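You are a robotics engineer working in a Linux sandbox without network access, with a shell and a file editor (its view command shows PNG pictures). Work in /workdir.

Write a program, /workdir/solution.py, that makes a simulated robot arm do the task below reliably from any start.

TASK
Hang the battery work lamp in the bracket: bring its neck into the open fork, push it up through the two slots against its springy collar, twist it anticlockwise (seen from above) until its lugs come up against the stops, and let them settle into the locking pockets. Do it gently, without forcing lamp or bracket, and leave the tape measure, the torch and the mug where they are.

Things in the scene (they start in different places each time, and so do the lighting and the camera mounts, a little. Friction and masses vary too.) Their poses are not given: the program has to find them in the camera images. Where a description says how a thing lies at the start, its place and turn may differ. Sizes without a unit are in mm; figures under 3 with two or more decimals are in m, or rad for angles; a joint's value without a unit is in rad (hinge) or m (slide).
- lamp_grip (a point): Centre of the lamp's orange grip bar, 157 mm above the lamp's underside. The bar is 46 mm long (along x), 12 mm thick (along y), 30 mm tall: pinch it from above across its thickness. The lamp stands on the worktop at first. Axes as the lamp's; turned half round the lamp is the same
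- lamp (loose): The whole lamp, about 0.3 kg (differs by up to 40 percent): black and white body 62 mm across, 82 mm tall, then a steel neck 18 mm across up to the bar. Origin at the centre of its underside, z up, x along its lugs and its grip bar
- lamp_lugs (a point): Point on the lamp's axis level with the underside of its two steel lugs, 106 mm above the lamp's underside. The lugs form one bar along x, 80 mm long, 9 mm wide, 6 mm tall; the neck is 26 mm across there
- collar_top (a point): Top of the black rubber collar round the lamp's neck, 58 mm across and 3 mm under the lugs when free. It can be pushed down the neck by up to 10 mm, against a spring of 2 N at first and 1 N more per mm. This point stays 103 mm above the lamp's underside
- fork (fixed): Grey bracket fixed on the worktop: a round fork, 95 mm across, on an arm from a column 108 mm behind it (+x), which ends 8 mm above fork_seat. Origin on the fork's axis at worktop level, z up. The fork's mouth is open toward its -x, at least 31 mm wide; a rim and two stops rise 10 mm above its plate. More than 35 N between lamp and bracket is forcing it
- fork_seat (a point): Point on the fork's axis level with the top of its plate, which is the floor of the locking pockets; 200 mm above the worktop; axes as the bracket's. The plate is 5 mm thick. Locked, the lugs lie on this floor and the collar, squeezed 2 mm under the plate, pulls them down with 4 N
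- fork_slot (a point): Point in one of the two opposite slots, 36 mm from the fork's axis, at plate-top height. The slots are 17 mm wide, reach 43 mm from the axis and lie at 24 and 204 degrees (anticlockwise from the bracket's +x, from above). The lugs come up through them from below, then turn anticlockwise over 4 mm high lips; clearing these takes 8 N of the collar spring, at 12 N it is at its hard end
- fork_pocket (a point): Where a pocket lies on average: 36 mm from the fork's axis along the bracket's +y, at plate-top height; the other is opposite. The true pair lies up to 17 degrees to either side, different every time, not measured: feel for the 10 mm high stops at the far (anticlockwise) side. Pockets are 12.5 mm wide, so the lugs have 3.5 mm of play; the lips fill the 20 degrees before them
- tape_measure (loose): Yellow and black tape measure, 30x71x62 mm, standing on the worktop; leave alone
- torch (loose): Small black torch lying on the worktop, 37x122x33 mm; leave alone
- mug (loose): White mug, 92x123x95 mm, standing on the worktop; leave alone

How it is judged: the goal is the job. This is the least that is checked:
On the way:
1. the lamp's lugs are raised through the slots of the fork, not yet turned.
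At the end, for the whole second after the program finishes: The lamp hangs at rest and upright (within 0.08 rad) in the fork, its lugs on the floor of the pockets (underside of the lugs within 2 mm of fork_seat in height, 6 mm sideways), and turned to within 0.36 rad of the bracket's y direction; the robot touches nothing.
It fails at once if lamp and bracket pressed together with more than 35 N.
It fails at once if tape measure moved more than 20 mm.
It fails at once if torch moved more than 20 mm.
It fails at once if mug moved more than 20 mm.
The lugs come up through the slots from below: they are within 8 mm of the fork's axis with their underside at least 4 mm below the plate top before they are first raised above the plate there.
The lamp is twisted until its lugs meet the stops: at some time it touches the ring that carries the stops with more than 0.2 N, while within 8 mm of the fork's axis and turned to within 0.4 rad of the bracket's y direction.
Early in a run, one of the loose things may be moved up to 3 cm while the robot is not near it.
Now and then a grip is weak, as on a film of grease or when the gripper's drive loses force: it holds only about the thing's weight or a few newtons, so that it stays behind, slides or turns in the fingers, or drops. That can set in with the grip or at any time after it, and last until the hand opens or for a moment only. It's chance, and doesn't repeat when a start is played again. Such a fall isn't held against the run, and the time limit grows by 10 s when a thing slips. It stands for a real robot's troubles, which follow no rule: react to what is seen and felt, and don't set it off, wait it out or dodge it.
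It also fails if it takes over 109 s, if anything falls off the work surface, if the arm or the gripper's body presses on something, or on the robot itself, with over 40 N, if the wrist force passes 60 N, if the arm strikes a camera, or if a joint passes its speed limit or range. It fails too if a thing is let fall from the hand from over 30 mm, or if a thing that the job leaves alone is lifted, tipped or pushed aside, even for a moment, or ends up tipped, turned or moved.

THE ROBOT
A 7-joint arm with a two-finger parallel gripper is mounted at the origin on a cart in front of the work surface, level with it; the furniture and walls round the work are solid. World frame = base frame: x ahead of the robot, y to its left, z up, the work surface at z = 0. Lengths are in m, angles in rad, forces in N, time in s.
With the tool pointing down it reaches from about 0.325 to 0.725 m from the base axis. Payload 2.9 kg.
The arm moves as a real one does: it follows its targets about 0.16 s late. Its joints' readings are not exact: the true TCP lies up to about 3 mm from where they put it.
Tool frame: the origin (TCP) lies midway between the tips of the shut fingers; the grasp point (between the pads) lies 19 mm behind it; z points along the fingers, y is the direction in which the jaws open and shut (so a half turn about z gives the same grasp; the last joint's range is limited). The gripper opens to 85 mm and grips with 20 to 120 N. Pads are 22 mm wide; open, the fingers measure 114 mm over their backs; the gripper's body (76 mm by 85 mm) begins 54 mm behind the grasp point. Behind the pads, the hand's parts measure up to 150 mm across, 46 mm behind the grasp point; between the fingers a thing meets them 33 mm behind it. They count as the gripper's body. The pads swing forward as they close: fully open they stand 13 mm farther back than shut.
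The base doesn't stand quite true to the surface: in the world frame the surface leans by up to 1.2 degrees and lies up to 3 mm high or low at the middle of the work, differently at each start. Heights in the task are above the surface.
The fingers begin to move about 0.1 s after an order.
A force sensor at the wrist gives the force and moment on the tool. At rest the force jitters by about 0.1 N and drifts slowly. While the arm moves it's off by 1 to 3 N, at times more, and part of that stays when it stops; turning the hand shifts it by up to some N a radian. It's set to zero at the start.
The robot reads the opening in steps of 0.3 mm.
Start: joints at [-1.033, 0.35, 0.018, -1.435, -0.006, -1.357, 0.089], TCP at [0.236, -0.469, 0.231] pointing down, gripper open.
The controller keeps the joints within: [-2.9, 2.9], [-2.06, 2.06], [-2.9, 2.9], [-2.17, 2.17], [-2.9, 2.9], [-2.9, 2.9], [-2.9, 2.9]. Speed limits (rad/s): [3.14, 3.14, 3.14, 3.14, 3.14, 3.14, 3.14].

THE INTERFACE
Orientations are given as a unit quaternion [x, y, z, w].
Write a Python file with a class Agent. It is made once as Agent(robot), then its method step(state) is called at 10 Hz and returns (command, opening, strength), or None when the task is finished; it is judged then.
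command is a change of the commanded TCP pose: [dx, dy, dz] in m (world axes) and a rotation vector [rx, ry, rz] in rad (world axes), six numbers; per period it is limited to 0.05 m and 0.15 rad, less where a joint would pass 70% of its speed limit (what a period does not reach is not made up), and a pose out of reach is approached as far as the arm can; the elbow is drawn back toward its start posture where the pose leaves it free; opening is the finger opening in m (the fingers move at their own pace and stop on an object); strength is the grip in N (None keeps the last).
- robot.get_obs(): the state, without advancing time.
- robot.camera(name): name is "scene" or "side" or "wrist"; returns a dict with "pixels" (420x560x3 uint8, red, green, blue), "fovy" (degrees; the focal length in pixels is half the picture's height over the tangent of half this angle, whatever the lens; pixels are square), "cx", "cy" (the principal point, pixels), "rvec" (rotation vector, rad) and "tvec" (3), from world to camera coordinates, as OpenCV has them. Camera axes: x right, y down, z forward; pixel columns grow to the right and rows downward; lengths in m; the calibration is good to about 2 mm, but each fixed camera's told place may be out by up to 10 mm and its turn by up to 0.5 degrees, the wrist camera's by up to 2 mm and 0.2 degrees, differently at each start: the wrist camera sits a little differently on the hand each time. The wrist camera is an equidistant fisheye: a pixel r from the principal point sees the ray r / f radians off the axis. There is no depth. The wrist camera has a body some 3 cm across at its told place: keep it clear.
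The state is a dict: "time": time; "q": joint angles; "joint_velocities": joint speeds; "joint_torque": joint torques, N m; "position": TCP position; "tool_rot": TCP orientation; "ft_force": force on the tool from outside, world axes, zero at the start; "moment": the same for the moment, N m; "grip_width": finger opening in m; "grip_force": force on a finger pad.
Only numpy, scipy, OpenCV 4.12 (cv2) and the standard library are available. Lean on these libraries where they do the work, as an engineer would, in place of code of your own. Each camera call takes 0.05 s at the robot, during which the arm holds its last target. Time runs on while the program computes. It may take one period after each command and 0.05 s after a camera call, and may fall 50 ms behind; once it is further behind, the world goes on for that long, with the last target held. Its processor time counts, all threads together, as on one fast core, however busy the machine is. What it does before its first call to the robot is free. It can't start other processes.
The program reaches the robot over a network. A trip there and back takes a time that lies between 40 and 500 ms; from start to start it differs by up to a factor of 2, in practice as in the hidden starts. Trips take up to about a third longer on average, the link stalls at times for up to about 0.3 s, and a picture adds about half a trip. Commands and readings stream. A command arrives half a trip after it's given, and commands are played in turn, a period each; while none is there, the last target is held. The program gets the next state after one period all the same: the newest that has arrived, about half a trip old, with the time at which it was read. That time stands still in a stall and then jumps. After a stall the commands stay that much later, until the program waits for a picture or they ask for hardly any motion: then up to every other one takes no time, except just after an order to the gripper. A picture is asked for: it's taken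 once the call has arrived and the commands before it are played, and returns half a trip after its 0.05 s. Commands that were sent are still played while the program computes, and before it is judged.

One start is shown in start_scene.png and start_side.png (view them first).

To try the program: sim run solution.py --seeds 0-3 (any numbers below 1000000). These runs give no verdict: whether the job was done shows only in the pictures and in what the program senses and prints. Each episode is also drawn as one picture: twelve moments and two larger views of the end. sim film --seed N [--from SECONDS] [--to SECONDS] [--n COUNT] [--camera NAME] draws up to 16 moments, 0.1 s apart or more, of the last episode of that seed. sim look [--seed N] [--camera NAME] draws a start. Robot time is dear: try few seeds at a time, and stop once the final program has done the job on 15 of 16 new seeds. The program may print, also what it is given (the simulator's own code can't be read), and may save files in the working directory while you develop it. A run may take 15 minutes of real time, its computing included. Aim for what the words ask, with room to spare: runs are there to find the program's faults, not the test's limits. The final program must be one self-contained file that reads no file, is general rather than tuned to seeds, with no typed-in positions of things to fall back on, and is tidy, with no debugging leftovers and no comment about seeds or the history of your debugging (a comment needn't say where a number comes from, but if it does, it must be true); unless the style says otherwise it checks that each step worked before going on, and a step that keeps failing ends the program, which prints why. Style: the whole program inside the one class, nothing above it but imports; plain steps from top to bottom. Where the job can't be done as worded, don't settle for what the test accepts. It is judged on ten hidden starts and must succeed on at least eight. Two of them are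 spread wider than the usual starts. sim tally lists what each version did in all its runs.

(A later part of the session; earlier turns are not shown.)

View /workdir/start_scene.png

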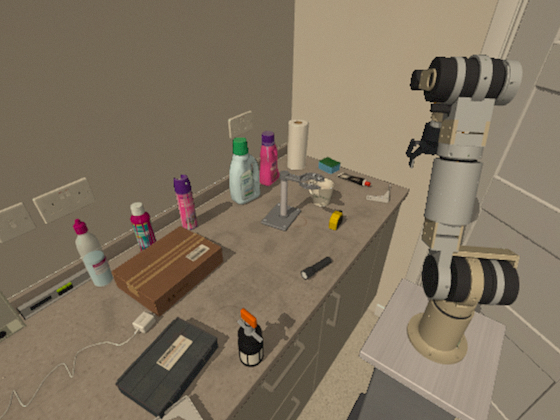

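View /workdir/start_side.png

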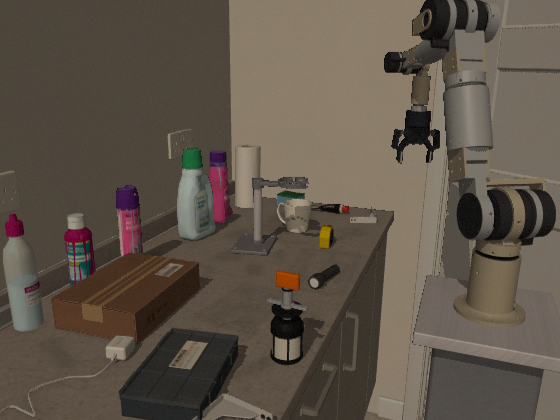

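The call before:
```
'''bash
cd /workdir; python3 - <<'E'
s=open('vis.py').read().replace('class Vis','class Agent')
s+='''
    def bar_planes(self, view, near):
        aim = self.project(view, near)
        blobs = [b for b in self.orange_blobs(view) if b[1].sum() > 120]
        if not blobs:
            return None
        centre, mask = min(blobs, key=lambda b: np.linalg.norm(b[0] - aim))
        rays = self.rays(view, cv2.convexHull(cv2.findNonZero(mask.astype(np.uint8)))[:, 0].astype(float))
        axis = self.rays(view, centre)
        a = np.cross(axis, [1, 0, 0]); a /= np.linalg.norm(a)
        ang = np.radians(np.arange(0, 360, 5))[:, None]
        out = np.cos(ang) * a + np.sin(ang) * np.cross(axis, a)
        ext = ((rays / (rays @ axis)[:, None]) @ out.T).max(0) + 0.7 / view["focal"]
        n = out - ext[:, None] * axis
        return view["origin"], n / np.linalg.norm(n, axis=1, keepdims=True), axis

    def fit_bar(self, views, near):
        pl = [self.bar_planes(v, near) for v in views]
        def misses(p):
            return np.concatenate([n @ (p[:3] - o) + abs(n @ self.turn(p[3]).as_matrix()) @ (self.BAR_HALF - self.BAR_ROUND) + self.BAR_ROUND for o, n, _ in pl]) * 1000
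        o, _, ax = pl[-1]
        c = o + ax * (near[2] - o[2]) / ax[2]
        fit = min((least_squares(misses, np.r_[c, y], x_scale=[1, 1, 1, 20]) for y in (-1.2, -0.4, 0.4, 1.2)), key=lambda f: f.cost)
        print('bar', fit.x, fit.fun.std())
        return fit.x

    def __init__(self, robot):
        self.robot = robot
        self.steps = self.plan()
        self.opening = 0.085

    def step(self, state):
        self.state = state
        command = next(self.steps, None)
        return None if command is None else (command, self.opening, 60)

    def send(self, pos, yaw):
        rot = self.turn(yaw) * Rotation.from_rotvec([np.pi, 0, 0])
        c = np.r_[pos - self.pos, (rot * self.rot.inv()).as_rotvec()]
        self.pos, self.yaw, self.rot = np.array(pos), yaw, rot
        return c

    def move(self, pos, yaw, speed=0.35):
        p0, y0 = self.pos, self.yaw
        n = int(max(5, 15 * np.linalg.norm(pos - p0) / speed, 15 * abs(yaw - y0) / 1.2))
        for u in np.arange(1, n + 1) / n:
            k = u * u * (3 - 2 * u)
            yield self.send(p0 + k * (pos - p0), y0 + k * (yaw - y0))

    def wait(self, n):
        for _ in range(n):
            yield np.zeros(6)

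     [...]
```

View /workdir/pics/m.png

```text
seed 0: ran (43.41 s, 0.1 s of it while the program computed)
  peaks (forces smoothed over 0.04 s; joint_speed as a share of its limit): {'wrist_N': 48.62, 'joint_speed': 0.41}
  printed:
    LOG d/r_939473.pkl
    fork [ 0.5416 -0.2228  0.1982  0.2191] ([168], np.float64(0.28066768651825036))
    bar [0.5474 0.2698 0.1503 0.9133] 0.5204201451774274
    bar [0.5495 0.267  0.1619 0.9084] 0.7493857384886531
    bar [0.5486 0.2642 0.1554 0.9039] 0.2088102036017382
    bar [ 0.5486  0.2636  0.1565 -2.2315] 0.25752124943652516
    bar [0.5514 0.2621 0.1569 0.9151] 0.30188947319778525
    fork [ 0.5432 -0.2261  0.1995  0.2172] ([101], np.float64(0.20434752431459474))
    fork [ 0.5432 -0.2264  0.1994  0.2178] ([88], np.float64(0.21540532883609115))
    bar [ 0.5417 -0.2243  0.2454 -1.2019] 0.22855915448411881
seed 0 drawn, picture: /workdir/pics/film_4_0.png
1 run
11.02 z146.9 e[1.6 -0.6 -45.5] yaw 0.901 0.904 F[-0.3 -1.0 -3.3] M[-0.063 -0.031 -0.004] w14.0 g97 move
11.12 z150.7 e[0.9 -1.1 -56.7] yaw 0.898 0.904 F[-0.7 -1.9 -5.2] M[-0.294 -0.059 0.002] w11.0 g80 move
11.22 z160.1 e[-0.1 -2.0 -61.8] yaw 0.899 0.904 F[-2.0 -0.4 -5.3] M[-0.066 0.119 0.014] w11.0 g80 move
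11.32 z174.9 e[1.3 -1.4 -59.9] yaw 0.899 0.904 F[-1.1 -0.9 -3.7] M[0.006 0.004 0.007] w11.0 g80 move
11.42 z189.9 e[2.1 -1.8 -55.4] yaw 0.898 0.904 F[-0.6 -1.3 -4.6] M[-0.004 0.031 0.012] w11.0 g80 move
11.51 z203.3 e[2.3 -2.3 -49.0] yaw 0.897 0.904 F[-0.6 -0.6 -4.5] M[-0.040 0.051 0.024] w11.0 g80 move
11.62 z218.6 e[2.3 -2.1 -36.3] yaw 0.898 0.904 F[-1.2 -0.7 -3.3] M[0.009 0.059 0.002] w11.0 g80 move
11.72 z231.3 e[2.5 -0.3 -23.6] yaw 0.898 0.903 F[-0.5 -1.1 -3.2] M[-0.012 0.009 0.001] w11.0 g80 move
11.81 z241.2 e[2.9 5.3 -13.7] yaw 0.899 0.901 F[-1.0 -0.6 -3.2] M[-0.005 0.047 0.007] w11.0 g80 move
11.92 z249.4 e[4.1 13.4 -5.5] yaw 0.901 0.896 F[-0.1 -0.5 -2.9] M[0.003 0.042 0.000] w11.0 g80 move
12.02 z253.0 e[5.8 23.4 -1.9] yaw 0.901 0.891 F[-0.6 -0.8 -3.7] M[-0.017 0.029 0.012] w11.0 g80 move
12.12 z254.8 e[7.5 36.3 -0.1] yaw 0.904 0.884 F[-0.8 -0.3 -4.0] M[0.021 0.099 -0.005] w11.0 g80 move
12.22 z257.6 e[10.3 48.2 2.6] yaw 0.903 0.876 F[-0.4 0.3 -2.6] M[0.119 0.006 -0.002] w11.0 g80 move
12.31 z257.1 e[12.0 56.9 2.1] yaw 0.897 0.867 F[-0.5 -0.2 -3.7] M[0.022 0.025 0.008] w11.0 g80 move
12.42 z256.4 e[13.9 64.3 1.5] yaw 0.890 0.857 F[-1.3 0.6 -3.8] M[0.034 0.037 0.012] w11.0 g80 move
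12.52 z256.1 e[15.4 71.8 1.2] yaw 0.883 0.846 F[-0.8 0.7 -3.9] M[0.022 0.034 0.012] w11.0 g80 move
12.61 z256.0 e[17.1 79.8 1.1] yaw 0.875 0.835 F[-1.0 0.7 -3.6] M[0.013 0.048 0.009] w11.0 g80 move
12.71 z256.0 e[18.4 85.9 1.0] yaw 0.866 0.823 F[-0.9 -0.8 -3.4] M[0.024 0.047 0.005] w11.0 g80 move
12.82 z256.1 e[19.2 89.6 1.1] yaw 0.856 0.810 F[-1.1 -0.5 -3.9] M[0.011 0.042 0.012] w11.0 g80 move
12.92 z256.3 e[20.2 94.0 1.2] yaw 0.845 0.797 F[-0.7 -0.7 -4.0] M[-0.002 0.045 0.000] w11.0 g80 move
13.01 z256.4 e[21.3 99.2 1.4] yaw 0.835 0.784 F[-0.4 -1.1 -3.5] M[0.013 0.029 0.006] w11.0 g80 move
13.12 z256.3 e[21.4 99.7 1.3] yaw 0.822 0.771 F[-1.3 0.3 -3.3] M[0.019 0.049 0.011] w11.0 g80 move
13.22 z256.4 e[21.8 101.2 1.4] yaw 0.810 0.758 F[-0.9 -0.5 -3.2] M[0.006 0.041 0.005] w11.0 g80 move
13.31 z256.5 e[22.3 103.9 1.4] yaw 0.798 0.745 F[-0.5 -0.4 -4.0] M[-0.007 0.043 0.006] w11.0 g80 move
13.41 z256.5 e[22.3 103.6 1.5] yaw 0.785 0.732 F[-0.2 0.1 -3.8] M[0.011 0.043 0.002] w11.0 g80 move
13.52 z256.6 e[21.6 100.3 1.5] yaw 0.771 0.719 F[-1.3 0.7 -3.7] M[-0.009 0.049 0.004] w11.0 g80 move
13.62 z256.6 e[21.2 98.2 1.5] yaw 0.759 0.707 F[-1.2 0.0 -4.7] M[-0.019 0.048 0.013] w11.0 g80 move
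13.72 z256.6 e[20.5 95.2 1.5] yaw 0.746 0.695 F[-1.1 0.3 -4.0] M[-0.009 0.027 -0.003] w11.0 g80 move
13.82 z256.7 e[19.6 91.2 1.5] yaw 0.733 0.685 F[-1.4 -1.2 -3.9] M[-0.016 0.040 0.007] w11.0 g80 move
13.92 z256.8 e[18.6 86.3 1.7] yaw 0.721 0.675 F[-1.3 -1.3 -4.0] M[-0.028 0.019 -0.001] w11.0 g80 move
14.02 z257.1 e[16.4 80.6 1.9] yaw 0.709 0.666 F[-1.3 -0.5 -3.5] M[-0.025 0.038 0.009] w11.0 g80 move
14.11 z257.2 e[13.7 75.9 2.0] yaw 0.698 0.658 F[-0.8 -0.3 -3.0] M[-0.028 0.057 -0.006] w11.0 g80 move
14.22 z257.2 e[10.8 66.8 2.0] yaw 0.686 0.651 F[-0.2 -0.6 -3.8] M[-0.030 0.005 0.009] w11.0 g80 move
14.31 z257.4 e[9.8 59.7 2.2] yaw 0.677 0.645 F[-0.7 -0.1 -3.3] M[-0.044 0.007 0.002] w11.0 g80 move
14.42 z257.4 e[7.5 48.7 2.2] yaw 0.667 0.641 F[-0.5 -0.7 -3.8] M[-0.028 0.057 0.001] w11.0 g80 move
14.52 z257.5 e[5.4 38.3 2.3] yaw 0.658 0.639 F[-0.8 -0.1 -3.3] M[-0.034 0.067 0.017] w11.0 g80 move
14.62 z257.2 e[4.0 26.6 2.1] yaw 0.650 0.638 F[-0.8 -0.9 -3.7] M[-0.052 0.031 0.016] w11.0 g80 move
14.72 z256.7 e[2.3 15.2 1.5] yaw 0.643 0.638 F[-0.9 -0.9 -3.7] M[-0.023 0.044 0.014] w11.0 g80 look/wait
14.81 z256.3 e[0.6 6.7 1.1] yaw 0.636 0.638 F[-0.6 -0.2 -3.0] M[-0.044 0.050 0.001] w11.0 g80 look/wait
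14.92 z255.9 e[-1.0 -0.7 0.7] yaw 0.629 0.638 F[-0.7 -1.0 -4.1] M[-0.030 0.048 0.002] w11.0 g80 look/wait
15.01 z255.6 e[-0.8 -1.8 0.5] yaw 0.629 0.638 F[-1.0 -0.5 -3.7] M[-0.023 0.065 0.021] w11.0 g80 look/wait
15.12 z255.4 e[1.1 0.4 0.2] yaw 0.635 0.638 F[-0.9 -0.4 -3.4] M[-0.024 0.043 0.009] w11.0 g80 look/wait
15.22 z255.3 e[2.8 2.6 0.1] yaw 0.642 0.638 F[-0.8 -0.6 -3.5] M[-0.016 0.048 0.009] w11.0 g80 look/wait
15.31 z255.0 e[3.3 2.6 -0.2] yaw 0.642 0.638 F[-1.0 -0.3 -4.0] M[0.001 0.045 0.004] w11.0 g80 look/wait
15.70 z255.5 e[0.7 -0.6 3.7] yaw 0.636 0.638 F[-0.6 -0.3 -3.6] M[0.009 0.040 0.004] w11.0 g80 move
15.80 z255.7 e[-1.7 -0.3 12.3] yaw 0.636 0.638 F[-0.6 -0.1 -3.8] M[-0.011 0.039 -0.002] w11.0 g80 move
15.91 z255.7 e[-4.4 0.1 22.3] yaw 0.636 0.638 F[-0.7 -0.0 -3.8] M[0.006 0.044 -0.001] w11.0 g80 move
16.00 z254.9 e[-6.8 0.7 29.9] yaw 0.636 0.638 F[-0.6 -0.3 -3.2] M[-0.007 0.017 0.011] w11.0 g80 move
16.11 z252.1 e[-6.9 0.7 30.6] yaw 0.636 0.638 F[-0.6 -0.4 -3.3] M[-0.010 0.024 0.003] w11.0 g80 move
16.21 z246.7 e[-5.0 0.4 25.2] yaw 0.636 0.638 F[-0.6 -1.0 -3.1] M[-0.023 0.025 -0.006] w11.0 g80 look/wait
16.30 z238.1 e[-3.3 0.3 16.6] yaw 0.636 0.638 F[-0.6 -0.8 -3.9] M[0.002 0.047 0.015] w11.0 g80 look/wait
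16.40 z229.8 e[-1.7 0.2 8.3] yaw 0.637 0.638 F[-1.3 -0.7 -3.9] M[-0.003 0.025 0.012] w11.0 g80 look/wait
16.50 z225.0 e[-0.8 -0.1 3.5] yaw 0.636 0.638 F[-0.4 -0.2 -4.0] M[-0.001 0.014 0.029] w11.0 g80 look/wait
16.60 z223.2 e[-0.3 -0.3 1.7] yaw 0.636 0.638 F[-0.6 -0.4 -3.7] M[0.014 0.036 -0.004] w11.0 g80 look/wait
16.70 z222.5 e[-0.1 -0.4 1.0] yaw 0.636 0.638 F[-0.8 -0.1 -3.7] M[-0.009 0.032 0.015] w11.0 g80 look/wait
16.81 z222.0 e[-0.0 -0.3 0.5] yaw 0.636 0.638 F[-0.8 -0.1 -3.7] M[0.006 0.033 -0.002] w11.0 g80 look/wait
17.19 z221.0 e[-0.4 -0.3 -0.3] yaw 0.636 0.638 F[-0.7 -0.4 -3.5] M[-0.000 0.035 -0.010] w11.0 g80 move
17.29 z221.0 e[-1.5 -0.5 -0.3] yaw 0.636 0.638 F[-0.7 -0.5 -3.6] M[0.015 0.038 0.009] w11.0 g80 move
17.40 z220.9 e[-3.2 -0.9 -0.4] yaw 0.636 0.638 F[-0.8 -0.4 -3.6] M[0.005 0.026 0.010] w11.0 g80 move
17.50 z220.7 e[-5.4 -1.4 -0.6] yaw 0.637 0.638 F[-0.8 -0.6 -3.7] M[-0.006 0.032 0.008] w11.0 g80 move
17.59 z220.7 e[-8.0 -1.9 -0.7] yaw 0.637 0.638 F[-0.8 -0.4 -3.9] M[-0.025 0.035 0.009] w11.0 g80 move
17.69 z220.6 e[-10.8 -2.2 -0.8] yaw 0.637 0.638 F[-1.0 -0.5 -3.9] M[-0.007 0.040 0.012] w11.0 g80 move
17.79 z220.5 e[-13.8 -2.2 -0.9] yaw 0.637 0.638 F[-1.0 -0.4 -3.7] M[-0.002 0.035 -0.004] w11.0 g80 move
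17.90 z222.1 e[-14.9 -2.9 0.8] yaw 0.637 0.638 F[-0.7 0.0 -3.5] M[-0.023 0.041 0.009] w11.0 g80 move
18.00 z222.8 e[-15.8 -3.4 1.4] yaw 0.637 0.638 F[-1.0 -0.1 -3.5] M[0.009 0.045 -0.003] w11.0 g80 move
18.10 z222.4 e[-17.3 -3.7 1.1] yaw 0.637 0.638 F[-1.0 -0.4 -3.5] M[0.004 0.063 0.007] w11.0 g80 move
18.19 z222.2 e[-18.6 -4.3 0.9] yaw 0.636 0.637 F[-1.2 -0.8 -3.9] M[-0.002 0.065 0.016] w11.0 g80 move
18.29 z222.0 e[-19.6 -4.8 0.7] yaw 0.636 0.637 F[-0.4 -0.5 -3.6] M[0.010 0.033 0.009] w11.0 g80 move
18.40 z221.9 e[-20.0 -5.4 0.6] yaw 0.635 0.637 F[-0.7 -0.3 -3.5] M[0.003 0.040 -0.002] w11.0 g80 move
18.50 z221.9 e[-20.5 -5.7 0.5] yaw 0.634 0.637 F[-1.0 -0.6 -3.6] M[-0.015 0.032 -0.008] w11.0 g80 move
18.59 z221.9 e[-20.9 -5.6 0.5] yaw 0.635 0.637 F[-1.1 -0.1 -3.3] M[-0.005 0.031 0.004] w11.0 g80 move
18.69 z221.9 e[-20.7 -5.2 0.5] yaw 0.635 0.637 F[-1.0 -0.2 -3.8] M[0.006 0.032 0.013] w11.0 g80 move
18.79 z221.9 e[-20.2 -4.9 0.5] yaw 0.636 0.637 F[-0.6 -0.2 -3.3] M[0.003 0.038 -0.004] w11.0 g80 move
18.90 z221.9 e[-19.2 -4.5 0.5] yaw 0.636 0.637 F[-0.4 -0.4 -3.7] M[-0.014 0.027 0.002] w11.0 g80 move
19.00 z221.9 e[-18.4 -4.2 0.5] yaw 0.636 0.637 F[-0.9 -0.9 -3.8] M[0.014 0.034 0.009] w11.0 g80 move
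19.09 z221.9 e[-17.7 -4.0 0.5] yaw 0.636 0.637 F[-0.8 -0.7 -3.9] M[0.005 0.029 0.001] w11.0 g80 move
19.19 z221.9 e[-16.4 -3.7 0.5] yaw 0.636 0.637 F[-1.3 -0.1 -3.5] M[0.009 0.049 0.012] w11.0 g80 move
19.29 z222.0 e[-14.9 -3.4 0.5] yaw 0.636 0.637 F[-1.1 -0.4 -3.9] M[0.015 0.036 -0.006] w11.0 g80 move
19.39 z221.9 e[-13.1 -3.0 0.5] yaw 0.636 0.637 F[-0.9 -0.4 -4.0] M[0.005 0.040 -0.004] w11.0 g80 move
19.50 z221.9 e[-10.8 -2.5 0.5] yaw 0.636 0.637 F[-0.7 -0.2 -3.6] M[0.005 0.024 0.004] w11.0 g80 move
19.59 z222.0 e[-8.8 -2.1 0.5] yaw 0.636 0.637 F[-0.5 0.1 -3.7] M[0.015 0.024 -0.003] w11.0 g80 move
19.70 z222.0 e[-6.0 -1.5 0.6] yaw 0.636 0.637 F[-0.7 -0.4 -3.6] M[0.005 0.036 -0.003] w11.0 g80 move
19.80 z222.0 e[-3.7 -1.0 0.5] yaw 0.636 0.637 F[-0.8 -0.1 -3.5] M[-0.015 0.031 0.007] w11.0 g80 look/wait
19.90 z222.0 e[-2.0 -0.6 0.6] yaw 0.636 0.637 F[-1.1 -0.4 -3.6] M[0.011 0.038 0.009] w11.0 g80 look/wait
20.00 z222.0 e[-0.8 -0.3 0.5] yaw 0.636 0.637 F[-0.7 -0.2 -3.5] M[-0.001 0.037 -0.000] w11.0 g80 look/wait
20.09 z221.9 e[-0.3 0.0 0.5] yaw 0.636 0.637 F[-0.6 -0.2 -3.6] M[0.011 0.026 -0.003] w11.0 g80 look/wait
20.19 z222.0 e[0.1 0.3 0.6] yaw 0.637 0.637 F[-0.7 -0.2 -3.4] M[-0.004 0.036 0.003] w11.0 g80 look/wait
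20.29 z222.0 e[0.3 0.6 0.6] yaw 0.637 0.637 F[-0.8 -0.3 -3.6] M[0.002 0.036 0.003] w11.0 g80 look/wait
20.40 z222.0 e[0.5 1.0 0.5] yaw 0.638 0.637 F[-0.8 -0.3 -3.5] M[0.023 0.022 0.021] w11.0 g80 look/wait
20.79 z221.9 e[0.2 -0.1 0.5] yaw 0.636 0.637 F[-0.6 -0.4 -3.6] M[0.003 0.030 0.003] w11.0 g80 look/wait
20.88 z221.9 e[0.2 -0.2 -0.0] yaw 0.636 0.637 F[-0.6 -0.3 -3.5] M[-0.002 0.050 0.006] w11.0 g80 look/wait
20.98 z221.9 e[0.2 -0.3 -0.5] yaw 0.636 0.637 F[-0.6 -0.3 -3.5] M[-0.005 0.029 0.011] w11.0 g80 look/wait
21.09 z221.9 e[0.3 -0.3 -1.0] yaw 0.636 0.637 F[-0.5 -0.3 -3.6] M[0.003 0.029 0.013] w11.0 g80 look/wait
21.19 z221.9 e[0.3 -0.3 -1.5] yaw 0.636 0.637 F[-0.5 -0.3 -3.5] M[-0.008 0.044 0.021] w11.0 g80 look/wait
21.29 z221.9 e[0.1 -0.2 -2.1] yaw 0.636 0.637 F[-0.7 0.1 -3.7] M[-0.014 0.057 0.010] w11.0 g80 look/wait
21.39 z221.9 e[-0.2 -0.1 -2.5] yaw 0.636 0.637 F[-0.8 -0.1 -3.5] M[0.009 0.035 -0.003] w11.0 g80 look/wait
21.48 z221.8 e[-0.4 -0.1 -3.1] yaw 0.636 0.637 F[-0.7 -0.1 -3.6] M[0.005 0.025 0.006] w11.0 g80 look/wait
21.58 z221.8 e[-0.7 0.1 -3.6] yaw 0.636 0.637 F[-0.7 -0.0 -3.8] M[-0.009 0.031 -0.005] w11.0 g80 look/wait
21.68 z222.2 e[-0.7 0.1 -3.8] yaw 0.636 0.637 F[-0.6 0.1 -3.9] M[-0.002 0.038 0.004] w11.0 g80 look/wait
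21.79 z222.8 e[-0.4 -0.1 -3.6] yaw 0.636 0.637 F[-0.6 0.2 -3.7] M[0.001 0.025 0.017] w11.0 g80 look/wait
21.89 z223.2 e[-0.3 -0.1 -3.7] yaw 0.636 0.637 F[-0.6 -0.2 -3.9] M[-0.002 0.029 -0.009] w11.0 g80 look/wait
21.99 z224.4 e[-0.2 -0.1 -3.1] yaw 0.636 0.637 F[-0.7 -0.2 -3.5] M[0.012 0.019 0.020] w11.0 g80 look/wait
22.08 z225.4 e[-0.2 -0.1 -2.5] yaw 0.636 0.637 F[-0.7 -0.2 -3.4] M[0.007 0.041 0.008] w11.0 g80 look/wait
22.19 z226.4 e[-0.2 -0.1 -2.1] yaw 0.636 0.637 F[-0.6 -0.1 -3.8] M[0.009 0.026 -0.006] w11.0 g80 look/wait
22.28 z227.0 e[-0.1 -0.1 -1.9] yaw 0.636 0.637 F[-0.8 -0.1 -3.7] M[0.006 0.045 -0.001] w11.0 g80 look/wait
22.39 z227.7 e[-0.1 -0.1 -1.8] yaw 0.636 0.637 F[-0.8 -0.1 -3.8] M[-0.011 0.038 -0.000] w11.0 g80 look/wait
22.49 z228.2 e[-0.1 -0.1 -1.7] yaw 0.636 0.637 F[-0.8 -0.1 -3.7] M[0.012 0.022 -0.002] w11.0 g80 look/wait
22.59 z228.7 e[-0.1 -0.1 -1.7] yaw 0.636 0.637 F[-0.7 -0.2 -3.5] M[-0.006 0.039 -0.005] w11.0 g80 look/wait
22.69 z229.2 e[-0.1 -0.2 -1.7] yaw 0.636 0.637 F[-0.7 -0.3 -3.7] M[0.014 0.036 -0.002] w11.0 g80 look/wait
22.78 z229.7 e[-0.1 -0.1 -1.7] yaw 0.636 0.637 F[-0.6 -0.3 -3.9] M[0.006 0.024 0.006] w11.0 g80 look/wait
22.89 z230.2 e[-0.1 -0.1 -1.7] yaw 0.636 0.637 F[-0.5 0.1 -3.6] M[0.013 0.033 -0.003] w11.0 g80 look/wait
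22.99 z230.7 e[-0.1 -0.1 -1.7] yaw 0.636 0.637 F[-0.8 -0.1 -3.7] M[0.003 0.032 -0.006] w11.0 g80 look/wait
23.09 z231.2 e[-0.1 -0.1 -1.7] yaw 0.636 0.637 F[-0.7 -0.4 -3.6] M[-0.000 0.027 0.007] w11.0 g80 look/wait
23.19 z231.7 e[-0.1 -0.2 -1.7] yaw 0.636 0.637 F[-0.9 -0.3 -3.7] M[0.000 0.036 0.013] w11.0 g80 look/wait
23.29 z232.2 e[-0.1 -0.2 -1.7] yaw 0.636 0.637 F[-0.7 -0.1 -3.6] M[0.010 0.045 -0.001] w11.0 g80 look/wait
23.38 z232.7 e[-0.1 -0.1 -1.8] yaw 0.636 0.637 F[-0.8 -0.3 -3.7] M[-0.001 0.046 0.005] w11.0 g80 look/wait
23.49 z233.2 e[-0.1 -0.1 -1.7] yaw 0.636 0.637 F[-0.7 0.1 -3.6] M[0.009 0.040 0.001] w11.0 g80 look/wait
23.59 z233.7 e[-0.1 -0.1 -1.7] yaw 0.636 0.637 F[-0.4 -0.3 -3.6] M[0.002 0.033 0.009] w11.0 g80 look/wait
23.69 z233.9 e[-0.1 -0.1 -2.0] yaw 0.636 0.637 F[-0.8 -0.8 -5.3] M[-0.024 -0.008 -0.002] w11.0 g80 look/wait
23.79 z234.2 e[-0.1 -0.1 -2.2] yaw 0.636 0.637 F[-0.6 -0.7 -5.7] M[-0.043 -0.004 0.004] w11.0 g80 look/wait
23.89 z234.6 e[-0.1 -0.2 -2.4] yaw 0.636 0.637 F[-0.6 -0.9 -6.2] M[-0.074 0.011 0.010] w11.0 g80 look/wait
23.98 z235.1 e[-0.1 -0.2 -2.3] yaw 0.636 0.637 F[-0.6 -0.7 -6.6] M[0.008 -0.021 0.006] w11.0 g80 look/wait
24.09 z235.8 e[-0.1 -0.1 -2.1] yaw 0.636 0.637 F[-0.5 -0.7 -7.6] M[-0.015 -0.019 0.013] w11.0 g79 look/wait
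24.19 z236.3 e[-0.1 -0.1 -2.1] yaw 0.636 0.637 F[-0.5 -0.8 -7.9] M[-0.008 -0.018 0.010] w11.0 g79 look/wait
24.28 z236.7 e[-0.1 -0.1 -2.2] yaw 0.636 0.637 F[-0.3 -0.7 -8.3] M[-0.018 -0.021 0.021] w11.0 g79 look/wait
24.39 z237.3 e[-0.1 -0.1 -2.2] yaw 0.636 0.637 F[-0.5 -0.9 -8.7] M[-0.001 -0.024 0.024] w11.0 g79 look/wait
24.48 z237.7 e[-0.1 -0.1 -2.2] yaw 0.636 0.637 F[-0.6 -0.9 -9.3] M[0.011 -0.018 0.004] w11.0 g79 look/wait
24.59 z238.3 e[-0.0 -0.1 -2.1] yaw 0.636 0.637 F[-0.5 -0.7 -9.4] M[0.012 -0.017 -0.011] w11.0 g79 look/wait
24.68 z238.7 e[-0.0 -0.1 -2.2] yaw 0.636 0.637 F[-0.8 -0.6 -10.0] M[0.041 -0.015 0.011] w11.0 g79 look/wait
24.78 z239.3 e[-0.0 -0.1 -2.2] yaw 0.636 0.637 F[-0.9 -0.7 -10.5] M[0.039 -0.032 0.027] w11.0 g79 look/wait
24.89 z239.8 e[-0.1 -0.1 -2.1] yaw 0.636 0.637 F[-0.6 -0.7 -11.2] M[0.031 -0.069 0.007] w11.0 g79 look/wait
24.99 z240.3 e[-0.0 -0.0 -2.2] yaw 0.636 0.637 F[-0.5 -1.1 -11.7] M[0.031 -0.104 0.046] w11.0 g79 look/wait
25.08 z240.8 e[-0.1 -0.1 -2.2] yaw 0.636 0.637 F[-0.3 -0.9 -12.4] M[0.032 -0.145 0.021] w11.0 g79 look/wait
25.19 z241.3 e[-0.1 -0.0 -2.1] yaw 0.636 0.637 F[-0.1 -1.1 -12.8] M[0.025 -0.193 0.009] w11.0 g79 look/wait
25.28 z241.8 e[-0.1 -0.0 -2.2] yaw 0.636 0.637 F[0.0 -1.3 -13.1] M[0.013 -0.214 0.032] w11.0 g79 look/wait
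25.39 z242.3 e[-0.1 -0.0 -2.1] yaw 0.636 0.637 F[0.2 -1.2 -13.7] M[0.021 -0.236 0.020] w11.0 g79 look/wait
25.48 z242.8 e[-0.1 -0.0 -2.2] yaw 0.636 0.637 F[0.3 -1.1 -14.0] M[0.012 -0.282 0.022] w11.0 g78 look/wait
< truncated lines 153-161 >
...0.636 0.697 F[1.8 -2.4 -24.6] M[-0.028 -0.714 0.069] w11.0 g77 look/wait
26.78 z244.6 e[-0.3 -0.0 -0.4] yaw 0.636 0.727 F[2.0 -2.7 -25.2] M[-0.035 -0.737 0.072] w11.0 g76 look/wait
26.88 z244.6 e[-0.4 -0.0 -0.4] yaw 0.644 0.757 F[1.4 -2.4 -26.7] M[0.030 -0.693 0.022] w11.0 g76 look/wait
26.92 z244.8 e[-0.4 -0.1 -0.1] yaw 0.649 0.787 F[1.3 -2.0 -27.3] M[0.012 -0.664 0.015] w11.0 g71 look/wait
26.92 z244.8 e[-0.4 -0.1 -0.1] yaw 0.649 0.817 F[1.3 -2.0 -27.3] M[0.012 -0.664 0.015] w11.0 g71 look/wait
27.18 z245.0 e[-1.0 0.0 0.1] yaw 0.706 0.847 F[-0.9 -0.8 -31.2] M[0.482 -0.072 -0.088] w11.0 g71 look/wait
27.28 z245.0 e[-1.1 0.1 0.1] yaw 0.718 0.877 F[-0.7 -0.9 -33.3] M[0.485 -0.060 -0.083] w11.0 g70 look/wait
27.38 z245.1 e[-1.3 0.2 0.2] yaw 0.734 0.907 F[-0.9 -1.0 -35.2] M[0.504 -0.057 -0.116] w11.0 g70 look/wait
27.48 z245.1 e[-1.3 0.2 0.2] yaw 0.757 0.937 F[-2.4 0.3 -35.1] M[0.728 0.217 -0.169] w11.0 g70 look/wait
27.57 z245.1 e[-1.4 0.2 0.2] yaw 0.785 0.967 F[-3.0 0.4 -34.9] M[0.756 0.377 -0.139] w11.0 g70 look/wait
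27.68 z245.1 e[-1.5 0.3 0.2] yaw 0.816 0.997 F[-3.7 0.3 -35.3] M[0.813 0.502 -0.143] w11.0 g70 look/wait
27.77 z245.1 e[-1.6 0.3 0.2] yaw 0.843 1.027 F[-3.8 0.4 -34.8] M[0.833 0.577 -0.176] w11.0 g70 look/wait
27.88 z245.1 e[-1.7 0.4 0.2] yaw 0.876 1.057 F[-4.0 0.7 -34.7] M[0.912 0.643 -0.188] w11.0 g70 look/wait
27.98 z245.1 e[-1.8 0.4 0.2] yaw 0.905 1.087 F[-5.0 0.9 -34.3] M[1.004 0.835 -0.142] w11.0 g70 look/wait
28.08 z245.1 e[-2.0 0.5 0.1] yaw 0.938 1.117 F[-5.7 1.4 -34.0] M[1.113 1.168 -0.207] w11.0 g80 look/wait
28.18 z245.0 e[-2.1 0.5 0.1] yaw 0.968 1.147 F[-6.0 1.3 -34.5] M[1.090 1.133 -0.175] w11.0 g80 look/wait
28.27 z245.0 e[-2.1 0.5 0.1] yaw 0.996 1.177 F[-6.2 1.2 -34.4] M[1.071 1.128 -0.173] w11.0 g80 look/wait
28.38 z245.1 e[-2.1 0.4 0.1] yaw 1.028 1.207 F[-5.5 1.2 -34.2] M[1.079 1.124 -0.188] w11.0 g80 look/wait
28.48 z245.0 e[-2.1 0.4 0.1] yaw 1.055 1.237 F[-6.0 0.9 -34.5] M[1.070 1.131 -0.212] w11.0 g80 look/wait
28.58 z245.0 e[-2.2 0.4 0.1] yaw 1.088 1.267 F[-5.4 1.1 -34.8] M[1.085 1.144 -0.203] w11.0 g80 look/wait
28.68 z245.0 e[-2.2 0.4 0.1] yaw 1.116 1.297 F[-5.6 1.2 -34.2] M[1.087 1.120 -0.186] w11.0 g80 look/wait
28.77 z245.0 e[-2.2 0.4 0.1] yaw 1.145 1.327 F[-6.5 1.6 -34.1] M[1.091 1.194 -0.179] w11.0 g80 look/wait
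28.88 z245.0 e[-2.2 0.3 0.1] yaw 1.178 1.357 F[-6.6 1.1 -34.2] M[1.096 1.221 -0.208] w11.0 g80 look/wait
28.98 z245.0 e[-2.2 0.3 0.1] yaw 1.205 1.387 F[-5.6 1.5 -34.3] M[1.085 1.167 -0.186] w11.0 g80 look/wait
29.08 z245.0 e[-2.2 0.3 0.1] yaw 1.238 1.417 F[-5.9 1.2 -34.4] M[1.072 1.175 -0.212] w11.0 g80 look/wait
29.18 z245.0 e[-2.3 0.2 0.0] yaw 1.265 1.447 F[-6.1 0.9 -34.4] M[1.094 1.244 -0.185] w11.0 g80 look/wait
29.28 z245.0 e[-2.3 0.2 0.0] yaw 1.298 1.457 F[-6.3 1.0 -34.7] M[1.077 1.207 -0.212] w11.0 g80 look/wait
29.38 z245.0 e[-2.3 0.2 0.0] yaw 1.328 1.467 F[-6.1 1.0 -34.5] M[1.078 1.195 -0.195] w11.0 g80 look/wait
29.48 z245.0 e[-2.3 0.2 0.0] yaw 1.355 1.477 F[-5.8 1.3 -34.7] M[1.074 1.192 -0.193] w11.0 g80 look/wait
29.58 z245.0 e[-2.3 0.2 0.1] yaw 1.388 1.487 F[-6.4 1.4 -34.6] M[1.071 1.187 -0.181] w11.0 g80 look/wait
29.68 z244.9 e[-2.3 0.1 0.0] yaw 1.414 1.497 F[-5.9 1.2 -34.9] M[1.081 1.183 -0.230] w11.0 g80 look/wait
29.78 z244.9 e[-2.3 0.2 0.0] yaw 1.437 1.507 F[-6.0 1.7 -34.4] M[1.087 1.202 -0.200] w11.0 g80 look/wait
29.88 z245.0 e[-2.3 0.1 0.0] yaw 1.452 1.517 F[-5.8 1.4 -34.6] M[1.096 1.187 -0.207] w11.0 g80 look/wait
29.98 z245.0 e[-2.3 0.1 0.0] yaw 1.465 1.527 F[-5.7 1.5 -34.5] M[1.101 1.183 -0.173] w11.0 g80 look/wait
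30.08 z245.0 e[-2.3 0.1 0.0] yaw 1.475 1.537 F[-5.7 1.1 -34.5] M[1.092 1.176 -0.208] w11.0 g80 look/wait
30.15 z244.9 e[-2.3 0.1 0.0] yaw 1.483 1.547 F[-5.9 1.3 -34.2] M[1.124 1.152 -0.207] w11.0 g80 look/wait
30.15 z244.9 e[-2.3 0.1 0.0] yaw 1.483 1.557 F[-5.9 1.3 -34.2] M[1.124 1.152 -0.207] w11.0 g80 look/wait
30.38 z244.9 e[-2.4 0.1 0.0] yaw 1.507 1.567 F[-5.1 1.5 -35.7] M[1.143 1.046 -0.226] w11.0 g80 look/wait
30.48 z245.0 e[-2.4 0.1 0.0] yaw 1.517 1.577 F[-5.1 1.4 -35.7] M[1.190 1.040 -0.190] w11.0 g80 look/wait
30.58 z245.0 e[-2.5 0.1 0.0] yaw 1.528 1.587 F[-5.0 1.0 -36.3] M[1.160 0.999 -0.186] w11.0 g80 look/wait
30.68 z244.9 e[-2.5 0.2 0.0] yaw 1.537 1.597 F[-5.0 1.0 -36.5] M[1.136 0.967 -0.210] w11.0 g80 look/wait
30.78 z245.0 e[-2.5 0.2 0.1] yaw 1.548 1.607 F[-4.9 1.5 -36.7] M[1.181 0.966 -0.189] w11.0 g80 look/wait
30.88 z245.0 e[-2.5 0.2 0.1] yaw 1.558 1.617 F[-4.8 1.1 -37.0] M[1.166 0.921 -0.195] w11.0 g80 look/wait
30.98 z245.0 e[-2.6 0.2 0.1] yaw 1.568 1.627 F[-4.7 0.8 -37.5] M[1.152 0.870 -0.239] w11.0 g80 look/wait
31.08 z245.1 e[-2.6 -0.1 0.2] yaw 1.579 1.637 F[-4.6 0.9 -37.1] M[1.155 0.830 -0.198] w11.0 g89 look/wait
31.18 z245.1 e[-2.6 0.0 0.1] yaw 1.589 1.647 F[-4.3 0.9 -37.2] M[1.089 0.817 -0.159] w11.0 g89 look/wait
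31.27 z245.1 e[-2.6 -0.0 0.1] yaw 1.599 1.657 F[-3.9 1.0 -37.8] M[1.132 0.767 -0.204] w11.0 g89 look/wait
31.38 z245.0 e[-2.6 0.0 0.1] yaw 1.609 1.667 F[-4.0 0.5 -37.9] M[1.052 0.784 -0.223] w11.0 g89 look/wait
31.48 z245.1 e[-2.7 -0.1 0.1] yaw 1.619 1.677 F[-4.0 0.4 -37.5] M[1.038 0.692 -0.178] w11.0 g89 look/wait
31.58 z245.1 e[-2.7 -0.1 0.1] yaw 1.629 1.687 F[-4.1 0.5 -37.8] M[1.059 0.727 -0.230] w11.0 g89 look/wait
31.68 z245.1 e[-2.7 -0.1 0.2] yaw 1.639 1.697 F[-3.2 0.2 -38.0] M[0.989 0.582 -0.214] w11.0 g89 look/wait
31.77 z245.1 e[-2.8 -0.1 0.1] yaw 1.648 1.707 F[-3.5 0.3 -37.8] M[1.017 0.660 -0.227] w11.0 g89 look/wait
31.88 z245.1 e[-2.7 -0.1 0.1] yaw 1.657 1.717 F[-3.4 0.2 -37.9] M[0.998 0.633 -0.260] w11.0 g89 look/wait
31.98 z245.1 e[-2.8 -0.1 0.2] yaw 1.668 1.727 F[-2.8 -0.0 -38.2] M[0.957 0.528 -0.263] w11.0 g88 look/wait
32.08 z245.1 e[-2.7 -0.2 0.2] yaw 1.678 1.737 F[-2.8 0.2 -38.0] M[0.997 0.514 -0.221] w11.0 g88 look/wait
32.17 z245.1 e[-2.8 -0.2 0.1] yaw 1.688 1.747 F[-2.6 -0.2 -38.1] M[0.961 0.414 -0.236] w11.0 g88 look/wait
32.28 z245.1 e[-2.8 -0.3 0.2] yaw 1.698 1.757 F[-2.4 -0.1 -38.4] M[0.958 0.458 -0.282] w11.0 g88 look/wait
32.38 z245.1 e[-2.8 -0.3 0.2] yaw 1.707 1.767 F[-2.2 -0.3 -38.4] M[0.919 0.365 -0.259] w11.0 g88 look/wait
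32.48 z245.1 e[-2.8 -0.3 0.1] yaw 1.717 1.777 F[-2.3 -0.2 -38.3] M[0.915 0.401 -0.266] w11.0 g88 look/wait
32.58 z245.1 e[-2.8 -0.4 0.2] yaw 1.727 1.787 F[-1.8 -0.6 -38.8] M[0.867 0.287 -0.259] w11.0 g88 look/wait
32.67 z245.1 e[-2.7 -0.4 0.1] yaw 1.737 1.797 F[-2.0 -0.7 -38.7] M[0.887 0.318 -0.250] w11.0 g88 look/wait
32.78 z245.1 e[-2.7 -0.5 0.2] yaw 1.748 1.807 F[-1.5 -0.9 -38.6] M[0.849 0.194 -0.227] w11.0 g88 look/wait
32.88 z245.1 e[-2.8 -0.5 0.1] yaw 1.757 1.817 F[-1.9 -0.8 -39.0] M[0.878 0.279 -0.225] w11.0 g88 look/wait
32.98 z245.1 e[-2.8 -0.5 0.1] yaw 1.767 1.827 F[-1.5 -0.8 -38.8] M[0.833 0.177 -0.275] w11.0 g88 look/wait
33.08 z245.1 e[-2.7 -0.5 0.1] yaw 1.777 1.837 F[-1.3 -0.7 -38.9] M[0.831 0.216 -0.228] w11.0 g88 look/wait
33.17 z245.1 e[-2.7 -0.6 0.1] yaw 1.787 1.847 F[-0.5 -0.9 -39.2] M[0.798 0.064 -0.261] w11.0 g88 look/wait
33.28 z245.1 e[-2.7 -0.6 0.1] yaw 1.798 1.857 F[-0.8 -0.4 -39.5] M[0.844 0.090 -0.274] w11.0 g88 look/wait
33.38 z245.1 e[-2.7 -0.6 0.2] yaw 1.807 1.867 F[-0.5 -0.7 -39.5] M[0.841 0.034 -0.236] w11.0 g88 look/wait
33.48 z245.1 e[-2.6 -0.6 0.1] yaw 1.818 1.877 F[-0.6 -0.7 -39.8] M[0.771 0.049 -0.275] w11.0 g88 look/wait
33.58 z245.1 e[-2.6 -0.7 0.1] yaw 1.827 1.887 F[-0.4 -0.8 -39.5] M[0.818 -0.003 -0.282] w11.0 g88 look/wait
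33.67 z245.0 e[-2.6 -0.7 0.1] yaw 1.837 1.897 F[0.1 -1.0 -39.7] M[0.767 -0.061 -0.268] w11.0 g88 look/wait
33.77 z245.1 e[-2.6 -0.7 0.1] yaw 1.846 1.907 F[0.2 -1.1 -39.8] M[0.767 -0.056 -0.298] w11.0 g88 look/wait
33.88 z245.1 e[-2.6 -0.8 0.1] yaw 1.857 1.917 F[0.2 -1.4 -39.9] M[0.766 -0.119 -0.304] w11.0 g88 look/wait
33.98 z245.1 e[-2.6 -0.8 0.1] yaw 1.867 1.927 F[0.2 -1.5 -40.2] M[0.785 -0.150 -0.276] w11.0 g88 look/wait
34.08 z245.1 e[-2.6 -0.8 0.1] yaw 1.877 1.937 F[0.3 -1.7 -40.0] M[0.671 -0.111 -0.266] w11.0 g88 look/wait
34.17 z245.1 e[-2.6 -0.9 0.1] yaw 1.886 1.947 F[0.3 -1.2 -39.7] M[0.802 -0.158 -0.289] w11.0 g88 look/wait
34.27 z245.1 e[-2.5 -0.9 0.1] yaw 1.895 1.957 F[0.6 -1.3 -39.9] M[0.774 -0.148 -0.338] w11.0 g88 look/wait
34.38 z245.0 e[-2.5 -1.0 0.1] yaw 1.907 1.967 F[0.4 -1.5 -39.9] M[0.756 -0.147 -0.281] w11.0 g88 look/wait
34.48 z245.1 e[-2.5 -1.0 0.2] yaw 1.917 1.977 F[0.6 -1.4 -40.1] M[0.762 -0.161 -0.286] w11.0 g88 look/wait
34.58 z245.1 e[-2.5 -1.0 0.1] yaw 1.926 1.987 F[0.5 -1.4 -40.2] M[0.794 -0.160 -0.324] w11.0 g88 look/wait
34.68 z245.0 e[-2.5 -1.1 0.1] yaw 1.936 1.997 F[0.6 -1.2 -40.0] M[0.794 -0.153 -0.349] w11.0 g88 look/wait
34.78 z245.1 e[-2.4 -1.0 0.1] yaw 1.944 1.997 F[0.9 -0.9 -39.6] M[0.794 -0.150 -0.449] w11.0 g88 look/wait
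34.88 z245.1 e[-2.2 -1.0 0.1] yaw 1.954 1.997 F[0.8 -0.9 -39.6] M[0.754 -0.132 -0.516] w11.0 g88 look/wait
34.98 z245.0 e[-2.1 -1.0 0.1] yaw 1.962 1.997 F[0.9 -0.7 -39.7] M[0.912 -0.188 -0.655] w11.0 g88 look/wait
35.08 z245.1 e[-1.9 -0.9 0.1] yaw 1.971 1.997 F[1.5 -0.7 -39.6] M[0.900 -0.151 -0.756] w11.0 g88 look/wait
35.17 z245.1 e[-1.7 -0.7 0.2] yaw 1.980 1.997 F[1.3 -0.7 -39.3] M[0.872 -0.138 -0.778] w11.0 g89 look/wait
35.28 z245.1 e[-1.6 -0.7 0.1] yaw 1.985 1.997 F[1.5 -0.3 -39.2] M[0.878 -0.192 -0.885] w11.0 g89 look/wait
35.38 z245.1 e[-1.6 -0.7 0.2] yaw 1.986 1.997 F[2.1 -0.6 -39.4] M[0.860 -0.266 -0.925] w11.0 g89 look/wait
35.95 z245.1 e[-1.7 -0.7 0.2] yaw 1.987 1.989 F[3.8 -1.6 -40.2] M[0.721 -0.626 -0.956] w11.0 g89 move
36.06 z245.2 e[-1.7 -0.7 0.2] yaw 1.987 1.972 F[3.9 -1.6 -40.2] M[0.729 -0.636 -0.936] w11.0 g89 move
36.16 z245.1 e[-1.7 -0.7 0.2] yaw 1.987 1.951 F[4.0 -1.7 -40.3] M[0.696 -0.674 -0.938] w11.0 g89 move
36.26 z245.2 e[-1.7 -0.7 0.2] yaw 1.987 1.934 F[3.9 -1.8 -42.1] M[0.667 -0.686 -0.933] w11.0 g89 move
36.35 z245.2 e[-1.8 -0.7 0.2] yaw 1.982 1.927 F[4.2 -2.5 -43.5] M[0.612 -0.776 -0.786] w11.0 g88 move
36.45 z245.2 e[-2.0 -0.8 0.3] yaw 1.971 1.927 F[4.1 -2.9 -45.7] M[0.504 -0.806 -0.455] w11.0 g87 move
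36.55 z245.2 e[-2.2 -0.9 0.6] yaw 1.958 1.927 F[4.6 -3.5 -47.4] M[0.375 -0.872 -0.096] w11.0 g86 move
36.66 z245.2 e[-2.2 -0.9 0.9] yaw 1.952 1.927 F[4.2 -3.6 -47.6] M[0.359 -0.858 0.009] w11.0 g86 move
36.76 z245.3 e[-2.3 -0.9 1.2] yaw 1.949 1.927 F[3.9 -3.5 -47.5] M[0.368 -0.805 0.089] w11.0 g86 move
36.85 z245.2 e[-2.3 -0.9 1.5] yaw 1.947 1.927 F[3.9 -3.6 -47.0] M[0.348 -0.819 0.136] w11.0 g86 move
36.96 z245.2 e[-2.3 -0.9 1.8] yaw 1.946 1.927 F[4.0 -3.4 -46.2] M[0.380 -0.825 0.144] w11.0 g87 move
37.05 z245.2 e[-2.3 -0.9 2.1] yaw 1.945 1.927 F[3.5 -3.2 -45.7] M[0.422 -0.687 0.159] w11.0 g87 move
37.16 z245.2 e[-2.3 -0.9 2.4] yaw 1.945 1.927 F[3.0 -2.9 -44.9] M[0.492 -0.586 0.160] w11.0 g87 move
37.25 z245.2 e[-2.2 -0.9 2.7] yaw 1.945 1.927 F[2.6 -2.8 -44.5] M[0.524 -0.493 0.185] w11.0 g87 move
37.35 z245.2 e[-2.2 -0.9 2.9] yaw 1.945 1.927 F[2.1 -2.4 -43.8] M[0.592 -0.411 0.160] w11.0 g87 move
37.45 z245.2 e[-2.2 -0.9 3.2] yaw 1.945 1.927 F[1.7 -2.4 -43.4] M[0.617 -0.274 0.149] w11.0 g87 move
37.56 z245.1 e[-2.1 -0.9 3.5] yaw 1.944 1.927 F[1.3 -2.1 -42.6] M[0.653 -0.148 0.136] w11.0 g87 move
37.66 z245.1 e[-2.1 -0.9 3.8] yaw 1.944 1.927 F[0.8 -2.1 -42.0] M[0.678 -0.053 0.123] w11.0 g88 move
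37.76 z245.1 e[-2.1 -0.9 4.1] yaw 1.944 1.927 F[0.6 -2.0 -41.5] M[0.686 -0.024 0.119] w11.0 g88 move
37.86 z245.1 e[-2.1 -0.9 4.4] yaw 1.944 1.927 F[0.5 -2.0 -41.0] M[0.704 -0.019 0.124] w11.0 g88 move
37.95 z245.1 e[-2.1 -0.9 4.7] yaw 1.944 1.927 F[0.7 -1.9 -40.5] M[0.683 -0.020 0.142] w11.0 g88 move
38.06 z245.1 e[-2.1 -0.8 5.0] yaw 1.944 1.927 F[0.6 -1.8 -40.2] M[0.686 -0.024 0.154] w11.0 g88 move
38.16 z245.1 e[-2.0 -0.8 5.2] yaw 1.944 1.927 F[0.6 -2.0 -39.7] M[0.685 -0.035 0.118] w11.0 g88 move
38.25 z245.0 e[-2.1 -0.8 5.5] yaw 1.944 1.927 F[0.6 -1.9 -39.4] M[0.679 -0.033 0.136] w11.0 g88 move
38.35 z245.1 e[-2.0 -0.8 5.5] yaw 1.944 1.927 F[0.3 -1.8 -38.7] M[0.708 0.074 0.124] w11.0 g88 look/wait
38.45 z245.0 e[-2.0 -0.8 5.5] yaw 1.944 1.927 F[-0.2 -1.5 -38.3] M[0.736 0.158 0.118] w11.0 g88 look/wait
38.56 z245.0 e[-2.0 -0.8 5.5] yaw 1.944 1.927 F[-0.6 -1.4 -37.8] M[0.762 0.257 0.118] w11.0 g88 look/wait
38.65 z245.0 e[-1.9 -0.8 5.5] yaw 1.944 1.927 F[-0.8 -1.2 -37.6] M[0.789 0.310 0.113] w11.0 g88 look/wait
38.76 z245.0 e[-1.9 -0.8 5.5] yaw 1.944 1.927 F[-0.8 -1.3 -37.2] M[0.787 0.331 0.116] w11.0 g88 look/wait
38.86 z245.0 e[-1.9 -0.8 5.5] yaw 1.944 1.927 F[-0.9 -1.2 -37.2] M[0.785 0.331 0.103] w11.0 g88 look/wait
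38.95 z245.0 e[-2.0 -0.8 5.5] yaw 1.944 1.927 F[-0.7 -1.1 -37.1] M[0.806 0.305 0.103] w11.0 g88 look/wait
39.35 z245.0 e[-1.9 -0.8 5.4] yaw 1.944 1.927 F[-0.7 -1.2 -36.8] M[0.769 0.295 0.097] w11.0 g89 wait
39.45 z245.0 e[-2.0 -0.8 5.5] yaw 1.944 1.927 F[-0.8 -1.2 -36.8] M[0.783 0.286 0.104] w11.0 g89 wait
39.54 z245.0 e[-2.0 -0.8 5.4] yaw 1.944 1.927 F[-0.7 -1.3 -36.7] M[0.783 0.299 0.101] w11.0 g89 wait
39.64 z247.3 e[-0.6 -2.0 7.8] yaw 1.943 1.927 F[0.5 -0.9 -1.5] M[-0.076 0.041 0.002] w14.6 g0 wait
39.74 z250.8 e[2.8 -3.1 11.2] yaw 1.938 1.927 F[-0.1 -0.6 -2.9] M[0.018 0.021 0.005] w29.1 g0 wait
39.85 z250.1 e[2.0 -2.9 10.5] yaw 1.933 1.927 F[-0.3 -0.9 -0.1] M[-0.006 0.027 -0.003] w39.8 g0 wait
39.94 z247.6 e[2.3 -2.1 8.1] yaw 1.931 1.927 F[-0.2 -0.6 -0.2] M[-0.017 0.032 -0.008] w40.1 g0 wait
40.05 z244.9 e[2.1 -1.6 5.4] yaw 1.929 1.927 F[-0.5 -0.3 -0.1] M[-0.024 0.012 0.009] w40.1 g0 wait
40.14 z242.8 e[1.4 -1.2 0.7] yaw 1.928 1.927 F[-0.5 -0.9 -0.1] M[-0.020 0.032 0.001] w40.1 g0 move
40.24 z241.5 e[0.9 -0.8 -7.4] yaw 1.928 1.927 F[-0.5 -0.9 0.2] M[-0.040 0.008 0.003] w40.1 g0 move
40.34 z240.8 e[0.6 -0.6 -17.8] yaw 1.927 1.927 F[-0.4 -0.9 0.0] M[-0.029 0.017 0.001] w40.1 g0 move
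40.45 z240.7 e[0.1 -0.3 -28.9] yaw 1.927 1.927 F[-0.3 -0.6 0.1] M[-0.007 0.025 0.036] w40.1 g0 move
40.55 z241.0 e[-2.1 0.4 -39.5] yaw 1.926 1.927 F[-0.2 -0.5 -0.6] M[-0.023 0.016 0.004] w40.1 g0 move
40.64 z246.2 e[-1.9 0.0 -44.0] yaw 1.925 1.927 F[-0.3 -0.9 0.5] M[-0.012 0.015 -0.001] w40.1 g0 move
40.74 z254.2 e[-1.0 0.2 -42.8] yaw 1.926 1.927 F[-0.4 -0.9 0.2] M[-0.030 0.021 0.009] w40.1 g0 move
40.84 z264.1 e[-0.0 1.2 -35.5] yaw 1.927 1.927 F[-0.7 -0.7 0.1] M[-0.028 0.020 0.018] w40.1 g0 move
40.95 z276.8 e[0.5 1.5 -22.8] yaw 1.927 1.927 F[-0.3 -0.9 -0.0] M[-0.008 0.014 0.011] w40.1 g0 look/wait
41.04 z286.3 e[0.4 0.8 -13.2] yaw 1.927 1.927 F[-0.7 -0.8 0.5] M[-0.037 0.031 0.020] w40.1 g0 look/wait
41.15 z294.1 e[0.2 0.4 -5.4] yaw 1.926 1.927 F[-0.6 -0.7 0.5] M[-0.029 0.024 0.029] w40.1 g0 look/wait
41.25 z297.7 e[0.0 0.1 -1.9] yaw 1.926 1.927 F[-0.3 -0.9 -0.0] M[-0.024 0.027 0.012] w40.1 g0 look/wait
41.35 z298.9 e[-0.1 0.0 -0.6] yaw 1.926 1.927 F[-0.1 -0.8 -0.1] M[-0.029 0.002 0.001] w40.1 g0 look/wait
41.45 z299.4 e[-0.2 -0.1 -0.1] yaw 1.926 1.927 F[-0.1 -0.8 -0.0] M[-0.028 0.012 -0.006] w40.1 g0 look/wait
41.55 z299.6 e[-0.2 -0.1 0.1] yaw 1.926 1.927 F[-0.3 -0.6 -0.0] M[-0.025 0.023 0.005] w40.1 g0 look/wait
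41.94 z299.9 e[-0.1 -0.1 0.2] yaw 1.926 1.927 F[-0.3 -0.7 -0.1] M[-0.009 -0.006 0.013] w40.1 g0 look/wait
```

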